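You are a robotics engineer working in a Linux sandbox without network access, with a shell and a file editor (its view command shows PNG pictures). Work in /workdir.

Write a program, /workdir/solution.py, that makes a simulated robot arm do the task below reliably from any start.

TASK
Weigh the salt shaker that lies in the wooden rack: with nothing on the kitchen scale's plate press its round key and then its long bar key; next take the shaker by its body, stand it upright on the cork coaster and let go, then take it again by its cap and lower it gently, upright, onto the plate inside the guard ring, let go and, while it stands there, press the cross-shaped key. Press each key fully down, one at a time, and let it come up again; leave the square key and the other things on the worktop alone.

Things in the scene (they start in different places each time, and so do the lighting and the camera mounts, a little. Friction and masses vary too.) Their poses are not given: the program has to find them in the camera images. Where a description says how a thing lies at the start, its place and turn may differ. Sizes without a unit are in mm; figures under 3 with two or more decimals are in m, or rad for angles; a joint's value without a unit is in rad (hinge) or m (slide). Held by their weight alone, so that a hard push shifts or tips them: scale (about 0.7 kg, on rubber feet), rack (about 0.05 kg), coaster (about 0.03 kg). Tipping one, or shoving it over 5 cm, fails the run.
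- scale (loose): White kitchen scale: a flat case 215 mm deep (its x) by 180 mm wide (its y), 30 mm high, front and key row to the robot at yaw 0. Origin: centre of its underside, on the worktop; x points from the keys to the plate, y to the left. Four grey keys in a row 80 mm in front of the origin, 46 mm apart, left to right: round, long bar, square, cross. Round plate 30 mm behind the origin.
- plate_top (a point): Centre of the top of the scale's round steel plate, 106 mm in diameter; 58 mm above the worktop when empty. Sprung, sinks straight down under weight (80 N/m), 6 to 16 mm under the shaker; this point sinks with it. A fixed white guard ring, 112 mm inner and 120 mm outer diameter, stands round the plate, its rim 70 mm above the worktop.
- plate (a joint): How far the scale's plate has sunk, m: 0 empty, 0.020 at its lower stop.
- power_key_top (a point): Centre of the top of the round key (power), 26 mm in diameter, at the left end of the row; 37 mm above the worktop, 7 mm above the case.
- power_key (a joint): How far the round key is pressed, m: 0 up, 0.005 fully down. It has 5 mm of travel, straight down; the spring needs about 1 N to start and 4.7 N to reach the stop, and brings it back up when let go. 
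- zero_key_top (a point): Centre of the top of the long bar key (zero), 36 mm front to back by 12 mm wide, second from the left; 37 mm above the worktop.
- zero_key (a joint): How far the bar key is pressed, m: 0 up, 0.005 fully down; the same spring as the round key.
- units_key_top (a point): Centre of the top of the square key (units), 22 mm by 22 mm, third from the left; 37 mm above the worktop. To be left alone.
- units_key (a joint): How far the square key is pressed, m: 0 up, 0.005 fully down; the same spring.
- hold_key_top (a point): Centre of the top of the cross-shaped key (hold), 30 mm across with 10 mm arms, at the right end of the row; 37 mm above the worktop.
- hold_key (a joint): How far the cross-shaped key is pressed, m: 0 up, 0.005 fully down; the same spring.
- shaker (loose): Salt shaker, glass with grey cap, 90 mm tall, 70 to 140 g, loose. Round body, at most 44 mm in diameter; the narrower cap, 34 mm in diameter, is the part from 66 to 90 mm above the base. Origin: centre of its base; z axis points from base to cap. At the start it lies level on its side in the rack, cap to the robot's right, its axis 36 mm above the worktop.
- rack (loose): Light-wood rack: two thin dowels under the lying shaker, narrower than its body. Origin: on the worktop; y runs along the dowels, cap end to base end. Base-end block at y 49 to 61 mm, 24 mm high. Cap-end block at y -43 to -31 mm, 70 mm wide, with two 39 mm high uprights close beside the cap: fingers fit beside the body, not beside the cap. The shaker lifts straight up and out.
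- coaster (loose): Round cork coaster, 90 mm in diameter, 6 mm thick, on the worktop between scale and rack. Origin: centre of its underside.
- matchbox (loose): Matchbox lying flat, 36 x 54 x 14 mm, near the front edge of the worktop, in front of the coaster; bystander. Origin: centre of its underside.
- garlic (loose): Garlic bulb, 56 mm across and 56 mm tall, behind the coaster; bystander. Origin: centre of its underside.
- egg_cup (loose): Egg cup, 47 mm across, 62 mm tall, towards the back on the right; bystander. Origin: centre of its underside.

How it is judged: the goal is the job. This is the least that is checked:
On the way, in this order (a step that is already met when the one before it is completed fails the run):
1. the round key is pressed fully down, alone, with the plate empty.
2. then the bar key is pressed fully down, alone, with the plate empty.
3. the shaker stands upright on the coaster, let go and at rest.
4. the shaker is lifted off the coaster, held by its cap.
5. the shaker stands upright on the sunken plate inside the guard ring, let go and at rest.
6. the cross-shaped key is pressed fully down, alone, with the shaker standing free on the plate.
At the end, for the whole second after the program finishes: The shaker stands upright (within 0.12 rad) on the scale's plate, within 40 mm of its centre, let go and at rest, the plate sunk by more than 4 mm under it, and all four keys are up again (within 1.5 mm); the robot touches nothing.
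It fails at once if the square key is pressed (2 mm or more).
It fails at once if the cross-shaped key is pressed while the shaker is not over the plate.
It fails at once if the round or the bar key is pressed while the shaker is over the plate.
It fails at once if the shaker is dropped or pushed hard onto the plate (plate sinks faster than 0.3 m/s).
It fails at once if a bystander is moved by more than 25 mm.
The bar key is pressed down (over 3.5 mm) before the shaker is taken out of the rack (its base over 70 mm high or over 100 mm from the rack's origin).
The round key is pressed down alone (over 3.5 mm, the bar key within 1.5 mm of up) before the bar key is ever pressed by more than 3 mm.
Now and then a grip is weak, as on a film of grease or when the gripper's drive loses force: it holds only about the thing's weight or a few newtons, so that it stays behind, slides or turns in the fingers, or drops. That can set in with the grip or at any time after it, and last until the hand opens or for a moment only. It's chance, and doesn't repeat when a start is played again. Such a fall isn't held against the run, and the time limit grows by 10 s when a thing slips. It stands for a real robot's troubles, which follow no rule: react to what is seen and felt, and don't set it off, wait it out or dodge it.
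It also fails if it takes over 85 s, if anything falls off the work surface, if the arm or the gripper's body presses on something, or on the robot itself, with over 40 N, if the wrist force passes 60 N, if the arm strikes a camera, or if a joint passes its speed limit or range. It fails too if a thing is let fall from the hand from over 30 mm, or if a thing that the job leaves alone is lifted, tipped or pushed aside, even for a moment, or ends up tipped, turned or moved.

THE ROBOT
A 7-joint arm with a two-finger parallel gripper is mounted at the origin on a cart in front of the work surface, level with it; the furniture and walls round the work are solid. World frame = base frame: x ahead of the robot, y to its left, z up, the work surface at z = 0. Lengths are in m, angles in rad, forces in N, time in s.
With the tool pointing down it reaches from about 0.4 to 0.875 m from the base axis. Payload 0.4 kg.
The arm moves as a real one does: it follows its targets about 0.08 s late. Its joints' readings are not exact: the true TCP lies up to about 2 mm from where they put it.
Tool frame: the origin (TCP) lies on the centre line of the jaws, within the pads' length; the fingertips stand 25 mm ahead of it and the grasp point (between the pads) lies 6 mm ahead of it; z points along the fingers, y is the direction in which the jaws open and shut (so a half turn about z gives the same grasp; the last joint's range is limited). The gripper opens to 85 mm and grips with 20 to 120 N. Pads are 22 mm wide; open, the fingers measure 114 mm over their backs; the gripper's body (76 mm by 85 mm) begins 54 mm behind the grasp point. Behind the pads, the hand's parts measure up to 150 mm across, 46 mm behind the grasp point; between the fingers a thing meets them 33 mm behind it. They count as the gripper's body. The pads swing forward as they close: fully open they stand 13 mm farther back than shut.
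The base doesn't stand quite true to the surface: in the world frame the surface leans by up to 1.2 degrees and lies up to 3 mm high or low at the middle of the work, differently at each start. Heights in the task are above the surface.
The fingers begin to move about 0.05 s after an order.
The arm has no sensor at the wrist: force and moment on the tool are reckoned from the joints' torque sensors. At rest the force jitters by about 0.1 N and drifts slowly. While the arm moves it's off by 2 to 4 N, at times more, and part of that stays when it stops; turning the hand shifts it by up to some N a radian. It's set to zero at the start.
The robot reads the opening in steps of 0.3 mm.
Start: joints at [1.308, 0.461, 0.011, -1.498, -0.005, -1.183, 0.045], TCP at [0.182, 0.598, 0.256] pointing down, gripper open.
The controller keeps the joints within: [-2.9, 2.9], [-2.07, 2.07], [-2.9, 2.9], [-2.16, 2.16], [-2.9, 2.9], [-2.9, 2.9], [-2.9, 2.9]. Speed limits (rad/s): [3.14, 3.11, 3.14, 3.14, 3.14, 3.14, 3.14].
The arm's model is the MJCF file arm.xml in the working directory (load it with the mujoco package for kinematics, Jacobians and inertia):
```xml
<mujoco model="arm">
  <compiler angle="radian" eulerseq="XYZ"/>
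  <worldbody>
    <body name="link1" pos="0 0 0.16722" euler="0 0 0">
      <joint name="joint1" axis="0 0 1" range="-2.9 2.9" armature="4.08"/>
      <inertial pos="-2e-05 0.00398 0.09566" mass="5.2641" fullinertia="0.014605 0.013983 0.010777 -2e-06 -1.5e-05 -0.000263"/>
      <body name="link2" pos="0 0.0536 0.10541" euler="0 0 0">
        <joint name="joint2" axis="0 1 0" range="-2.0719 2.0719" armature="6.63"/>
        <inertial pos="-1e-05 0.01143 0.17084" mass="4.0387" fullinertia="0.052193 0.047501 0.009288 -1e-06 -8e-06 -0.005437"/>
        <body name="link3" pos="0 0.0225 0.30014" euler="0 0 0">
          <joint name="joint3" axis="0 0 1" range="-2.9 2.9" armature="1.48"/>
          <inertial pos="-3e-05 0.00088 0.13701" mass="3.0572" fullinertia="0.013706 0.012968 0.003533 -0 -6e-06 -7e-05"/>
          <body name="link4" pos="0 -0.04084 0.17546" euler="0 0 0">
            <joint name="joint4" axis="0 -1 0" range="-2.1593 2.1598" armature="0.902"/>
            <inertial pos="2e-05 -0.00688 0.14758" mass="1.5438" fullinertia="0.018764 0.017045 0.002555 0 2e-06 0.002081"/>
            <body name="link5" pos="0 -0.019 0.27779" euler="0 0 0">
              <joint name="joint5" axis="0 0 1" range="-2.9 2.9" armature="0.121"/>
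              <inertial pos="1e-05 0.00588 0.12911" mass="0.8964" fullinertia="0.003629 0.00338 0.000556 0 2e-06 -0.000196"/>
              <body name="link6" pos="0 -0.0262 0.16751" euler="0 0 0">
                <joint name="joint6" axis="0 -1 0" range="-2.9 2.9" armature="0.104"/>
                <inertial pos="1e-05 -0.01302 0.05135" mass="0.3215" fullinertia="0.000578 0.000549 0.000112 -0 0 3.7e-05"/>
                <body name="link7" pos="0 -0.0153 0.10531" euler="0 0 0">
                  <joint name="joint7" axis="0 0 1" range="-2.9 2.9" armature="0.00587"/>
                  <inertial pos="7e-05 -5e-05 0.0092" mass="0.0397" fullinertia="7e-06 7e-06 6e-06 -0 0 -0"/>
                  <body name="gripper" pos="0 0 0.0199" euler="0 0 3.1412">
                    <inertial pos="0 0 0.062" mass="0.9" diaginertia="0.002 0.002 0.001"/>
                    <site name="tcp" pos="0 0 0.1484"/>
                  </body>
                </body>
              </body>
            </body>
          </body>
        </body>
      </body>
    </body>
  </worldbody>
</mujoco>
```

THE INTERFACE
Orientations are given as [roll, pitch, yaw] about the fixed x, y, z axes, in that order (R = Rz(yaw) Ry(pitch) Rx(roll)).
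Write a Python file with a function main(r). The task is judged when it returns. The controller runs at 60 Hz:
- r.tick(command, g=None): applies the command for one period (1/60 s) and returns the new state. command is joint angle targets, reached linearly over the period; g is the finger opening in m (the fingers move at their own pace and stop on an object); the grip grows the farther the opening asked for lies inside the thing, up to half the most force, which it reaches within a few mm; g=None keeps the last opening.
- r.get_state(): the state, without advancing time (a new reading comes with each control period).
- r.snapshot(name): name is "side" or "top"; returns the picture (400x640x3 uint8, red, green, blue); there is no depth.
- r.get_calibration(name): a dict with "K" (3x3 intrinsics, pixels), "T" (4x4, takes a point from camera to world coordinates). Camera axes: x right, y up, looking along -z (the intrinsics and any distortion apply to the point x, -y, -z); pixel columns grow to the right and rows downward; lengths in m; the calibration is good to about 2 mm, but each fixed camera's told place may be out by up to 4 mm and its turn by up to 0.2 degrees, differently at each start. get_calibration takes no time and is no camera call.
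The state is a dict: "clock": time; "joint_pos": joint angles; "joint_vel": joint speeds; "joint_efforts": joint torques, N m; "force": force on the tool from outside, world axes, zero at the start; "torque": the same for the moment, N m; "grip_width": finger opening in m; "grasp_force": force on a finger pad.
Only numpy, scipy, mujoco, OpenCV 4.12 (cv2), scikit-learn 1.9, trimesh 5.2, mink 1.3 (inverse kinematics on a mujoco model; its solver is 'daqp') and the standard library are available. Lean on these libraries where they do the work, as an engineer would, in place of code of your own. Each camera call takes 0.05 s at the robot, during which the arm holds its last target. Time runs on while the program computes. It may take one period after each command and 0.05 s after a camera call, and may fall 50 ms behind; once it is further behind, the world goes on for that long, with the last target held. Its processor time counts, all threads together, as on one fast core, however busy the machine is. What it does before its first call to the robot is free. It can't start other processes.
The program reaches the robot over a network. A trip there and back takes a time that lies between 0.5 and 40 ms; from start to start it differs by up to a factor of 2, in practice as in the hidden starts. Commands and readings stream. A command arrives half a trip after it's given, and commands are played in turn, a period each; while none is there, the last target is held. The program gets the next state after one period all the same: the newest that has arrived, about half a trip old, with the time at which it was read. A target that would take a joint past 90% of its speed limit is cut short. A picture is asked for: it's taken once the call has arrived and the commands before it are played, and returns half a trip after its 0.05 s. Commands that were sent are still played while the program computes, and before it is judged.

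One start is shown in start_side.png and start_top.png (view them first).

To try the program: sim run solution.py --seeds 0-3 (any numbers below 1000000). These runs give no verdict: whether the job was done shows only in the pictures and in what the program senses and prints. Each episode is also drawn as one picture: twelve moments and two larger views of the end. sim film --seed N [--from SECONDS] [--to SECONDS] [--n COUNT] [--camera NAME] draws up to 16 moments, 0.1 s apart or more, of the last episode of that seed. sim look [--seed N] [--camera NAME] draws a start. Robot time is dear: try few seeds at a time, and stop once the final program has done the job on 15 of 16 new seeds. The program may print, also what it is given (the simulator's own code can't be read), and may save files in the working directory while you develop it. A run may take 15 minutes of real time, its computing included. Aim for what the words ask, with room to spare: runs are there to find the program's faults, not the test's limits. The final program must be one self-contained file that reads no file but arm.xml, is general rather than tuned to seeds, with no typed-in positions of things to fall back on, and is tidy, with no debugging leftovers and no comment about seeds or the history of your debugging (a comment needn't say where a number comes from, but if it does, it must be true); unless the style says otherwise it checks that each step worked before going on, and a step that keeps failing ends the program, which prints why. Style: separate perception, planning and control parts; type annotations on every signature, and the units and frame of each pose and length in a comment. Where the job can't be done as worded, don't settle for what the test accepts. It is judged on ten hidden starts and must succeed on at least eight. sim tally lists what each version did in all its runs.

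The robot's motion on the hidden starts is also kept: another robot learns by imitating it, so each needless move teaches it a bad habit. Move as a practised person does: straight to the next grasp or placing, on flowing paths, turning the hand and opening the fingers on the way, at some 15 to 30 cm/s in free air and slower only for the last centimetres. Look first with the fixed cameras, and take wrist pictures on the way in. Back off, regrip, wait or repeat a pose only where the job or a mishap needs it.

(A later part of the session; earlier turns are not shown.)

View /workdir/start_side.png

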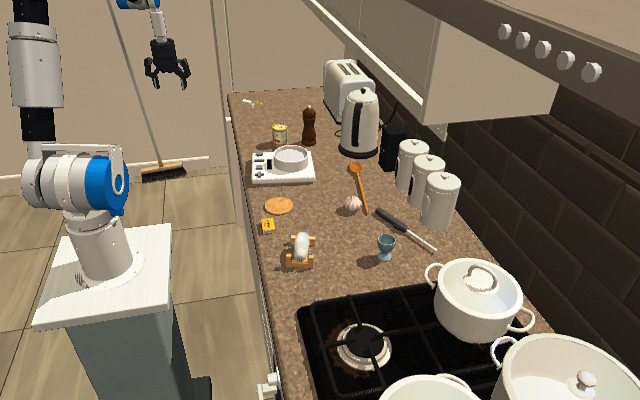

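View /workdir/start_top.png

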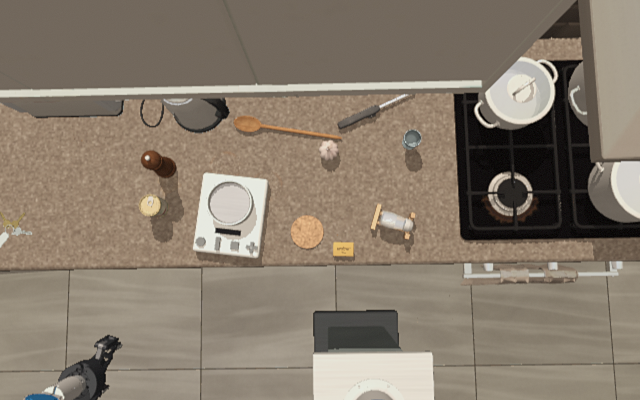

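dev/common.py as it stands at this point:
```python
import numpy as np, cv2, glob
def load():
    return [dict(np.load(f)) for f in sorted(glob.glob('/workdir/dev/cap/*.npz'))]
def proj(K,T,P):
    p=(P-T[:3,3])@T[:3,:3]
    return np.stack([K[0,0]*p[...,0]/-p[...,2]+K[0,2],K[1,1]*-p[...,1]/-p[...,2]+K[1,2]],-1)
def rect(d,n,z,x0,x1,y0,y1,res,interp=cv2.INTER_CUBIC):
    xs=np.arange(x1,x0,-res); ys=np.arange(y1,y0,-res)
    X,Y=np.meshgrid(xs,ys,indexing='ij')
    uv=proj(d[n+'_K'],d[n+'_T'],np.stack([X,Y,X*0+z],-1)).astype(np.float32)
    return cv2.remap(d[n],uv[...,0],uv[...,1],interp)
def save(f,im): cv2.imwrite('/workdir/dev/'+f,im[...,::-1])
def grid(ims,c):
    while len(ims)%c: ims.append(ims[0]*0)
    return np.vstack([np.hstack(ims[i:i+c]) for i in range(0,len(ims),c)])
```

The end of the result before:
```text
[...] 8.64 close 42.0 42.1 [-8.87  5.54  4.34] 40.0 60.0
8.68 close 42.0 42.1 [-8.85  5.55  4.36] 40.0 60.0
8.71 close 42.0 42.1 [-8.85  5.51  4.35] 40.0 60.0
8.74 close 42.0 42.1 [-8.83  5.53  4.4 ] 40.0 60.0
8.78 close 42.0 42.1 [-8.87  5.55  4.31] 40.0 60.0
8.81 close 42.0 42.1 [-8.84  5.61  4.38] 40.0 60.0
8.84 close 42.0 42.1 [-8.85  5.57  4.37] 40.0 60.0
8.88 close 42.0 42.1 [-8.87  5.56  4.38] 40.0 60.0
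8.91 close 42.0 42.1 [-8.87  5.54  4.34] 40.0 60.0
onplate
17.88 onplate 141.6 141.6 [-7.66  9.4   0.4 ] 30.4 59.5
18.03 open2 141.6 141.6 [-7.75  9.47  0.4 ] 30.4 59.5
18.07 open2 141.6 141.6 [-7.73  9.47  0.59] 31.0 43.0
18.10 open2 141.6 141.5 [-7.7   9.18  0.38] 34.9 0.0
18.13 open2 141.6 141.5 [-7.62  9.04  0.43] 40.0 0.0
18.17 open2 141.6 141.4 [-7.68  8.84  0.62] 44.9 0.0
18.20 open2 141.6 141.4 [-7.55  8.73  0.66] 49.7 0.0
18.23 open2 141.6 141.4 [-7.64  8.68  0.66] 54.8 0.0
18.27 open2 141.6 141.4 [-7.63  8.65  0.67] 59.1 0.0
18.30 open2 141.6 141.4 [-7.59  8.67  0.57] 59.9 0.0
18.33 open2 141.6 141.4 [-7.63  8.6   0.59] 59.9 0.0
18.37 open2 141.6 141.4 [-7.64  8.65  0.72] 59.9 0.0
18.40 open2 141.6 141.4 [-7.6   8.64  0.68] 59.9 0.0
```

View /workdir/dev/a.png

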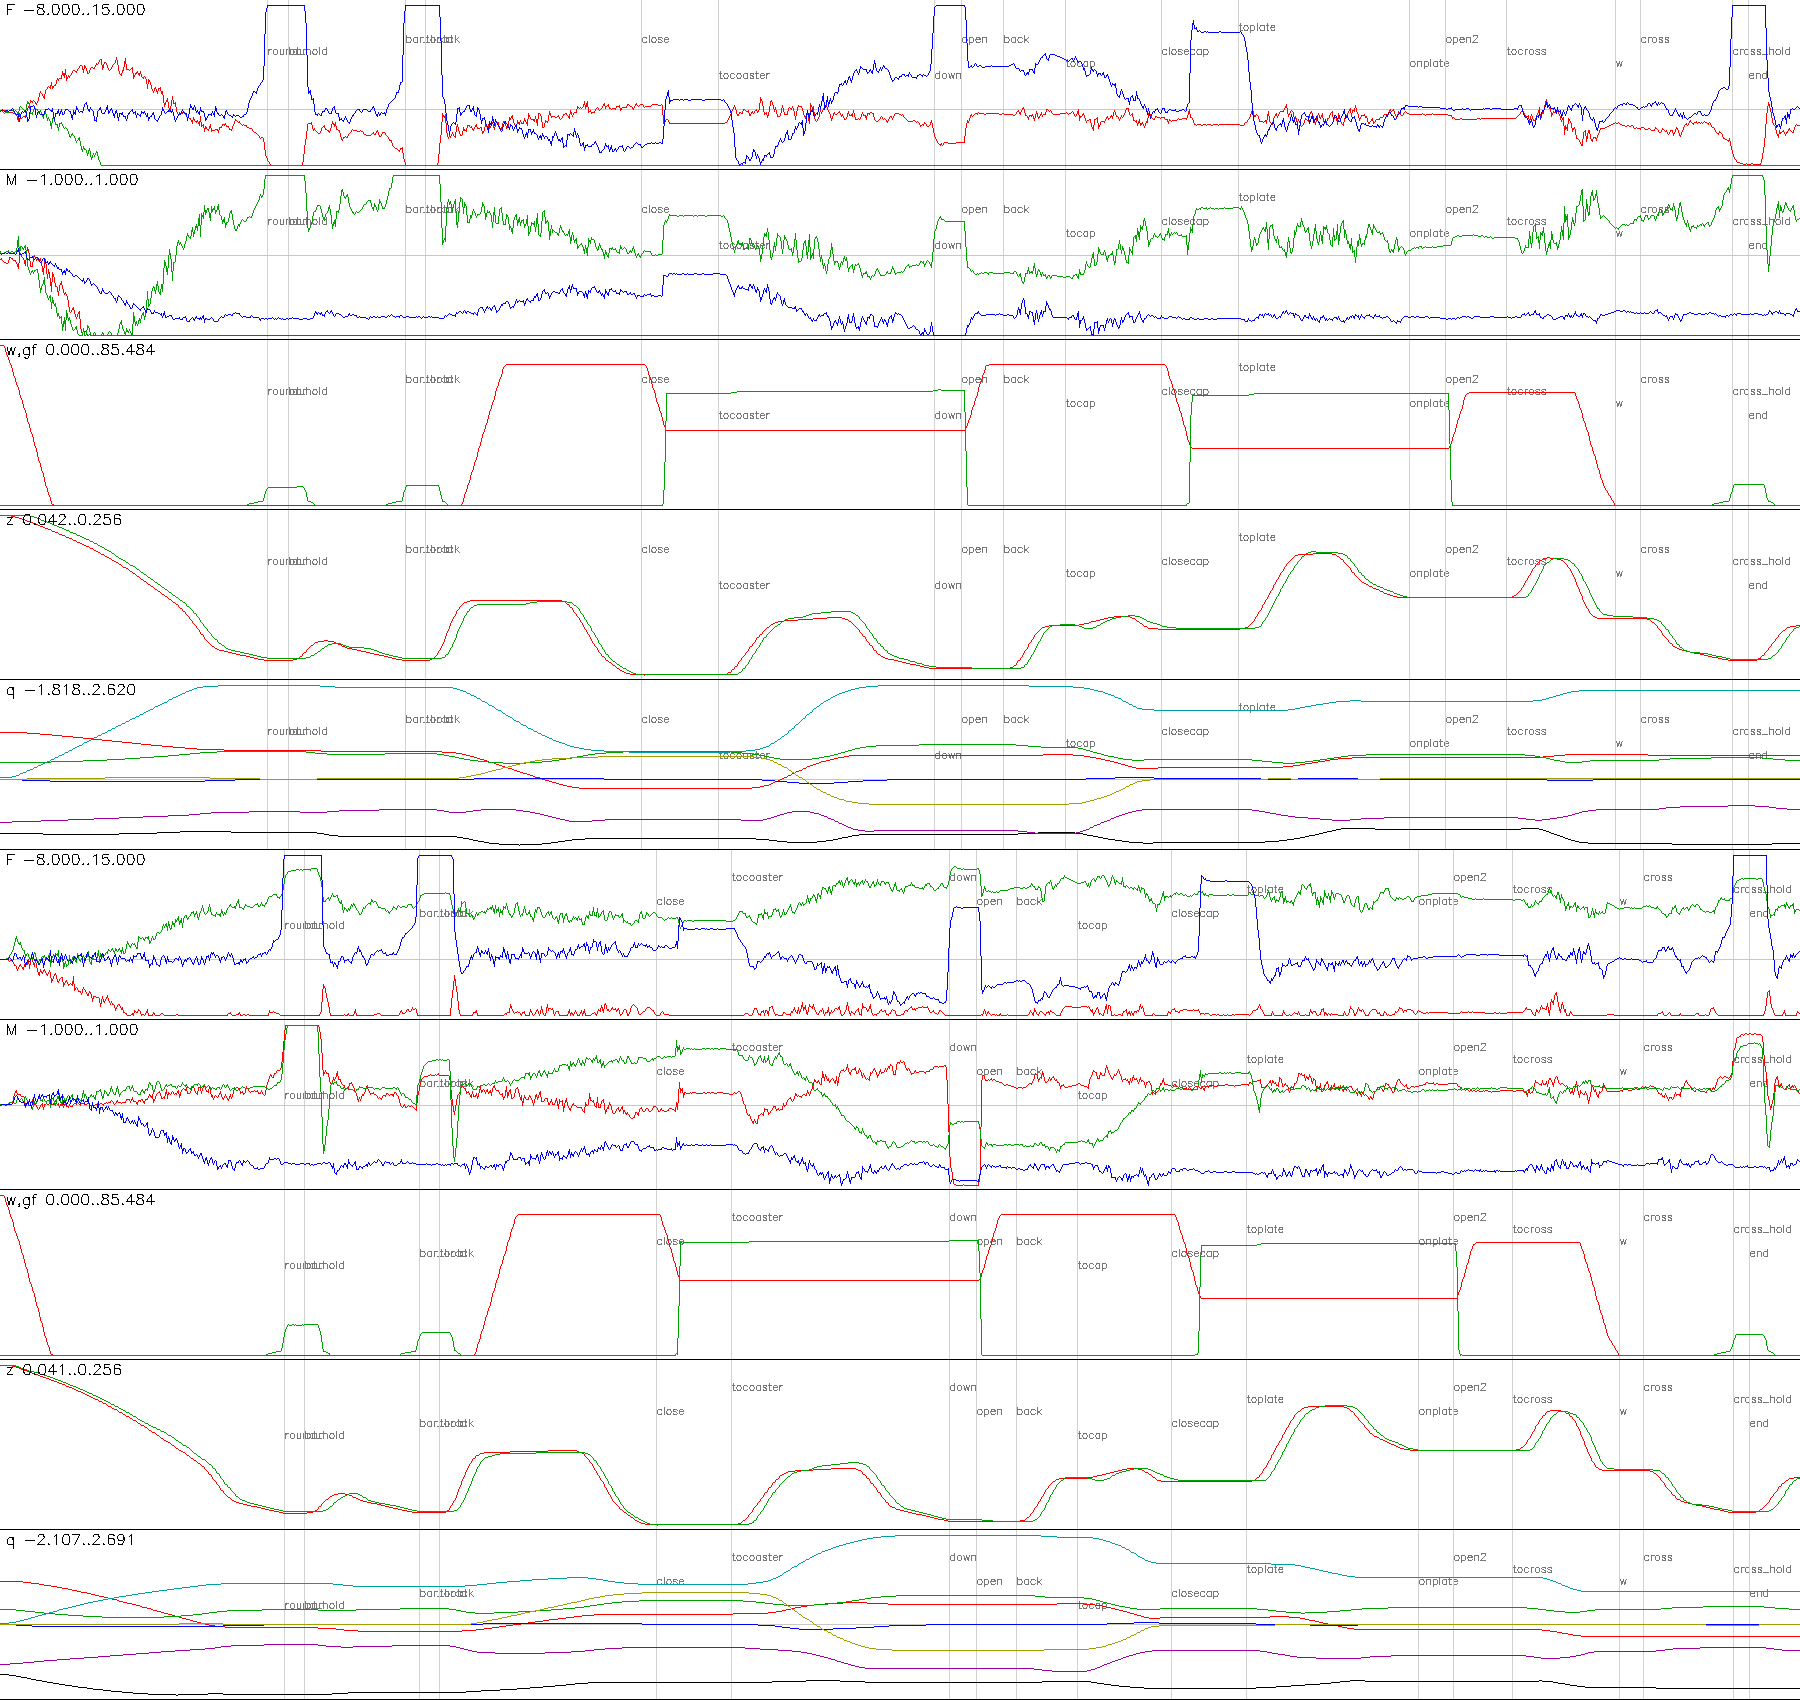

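```bash
cd /workdir/dev; python - <<'E'
from common import *
import pickle
ims=[]
for f in sorted(glob.glob('log/*.pkl')):
    log,pics,cal,u,P=pickle.load(open(f,'rb'))
    for n in ('top','side'):
        for t,d,st,cur in pics:
            if t in('start','rack'): continue
            c=proj(np.array(cal[n]['K']),np.array(cal[n]['T']),(P[1][:3,3]+[0,0,.05]) if t in('oncoaster','free','cap') else P[0][:3,3]+[0.02,0,.08]).astype(int)
            ims.append(cv2.resize(d[n][c[1]-50:c[1]+50,c[0]-45:c[0]+45],None,fx=3,fy=3,interpolation=cv2.INTER_CUBIC))
save('a.png',grid(ims,7))
E
```

View /workdir/dev/a.png

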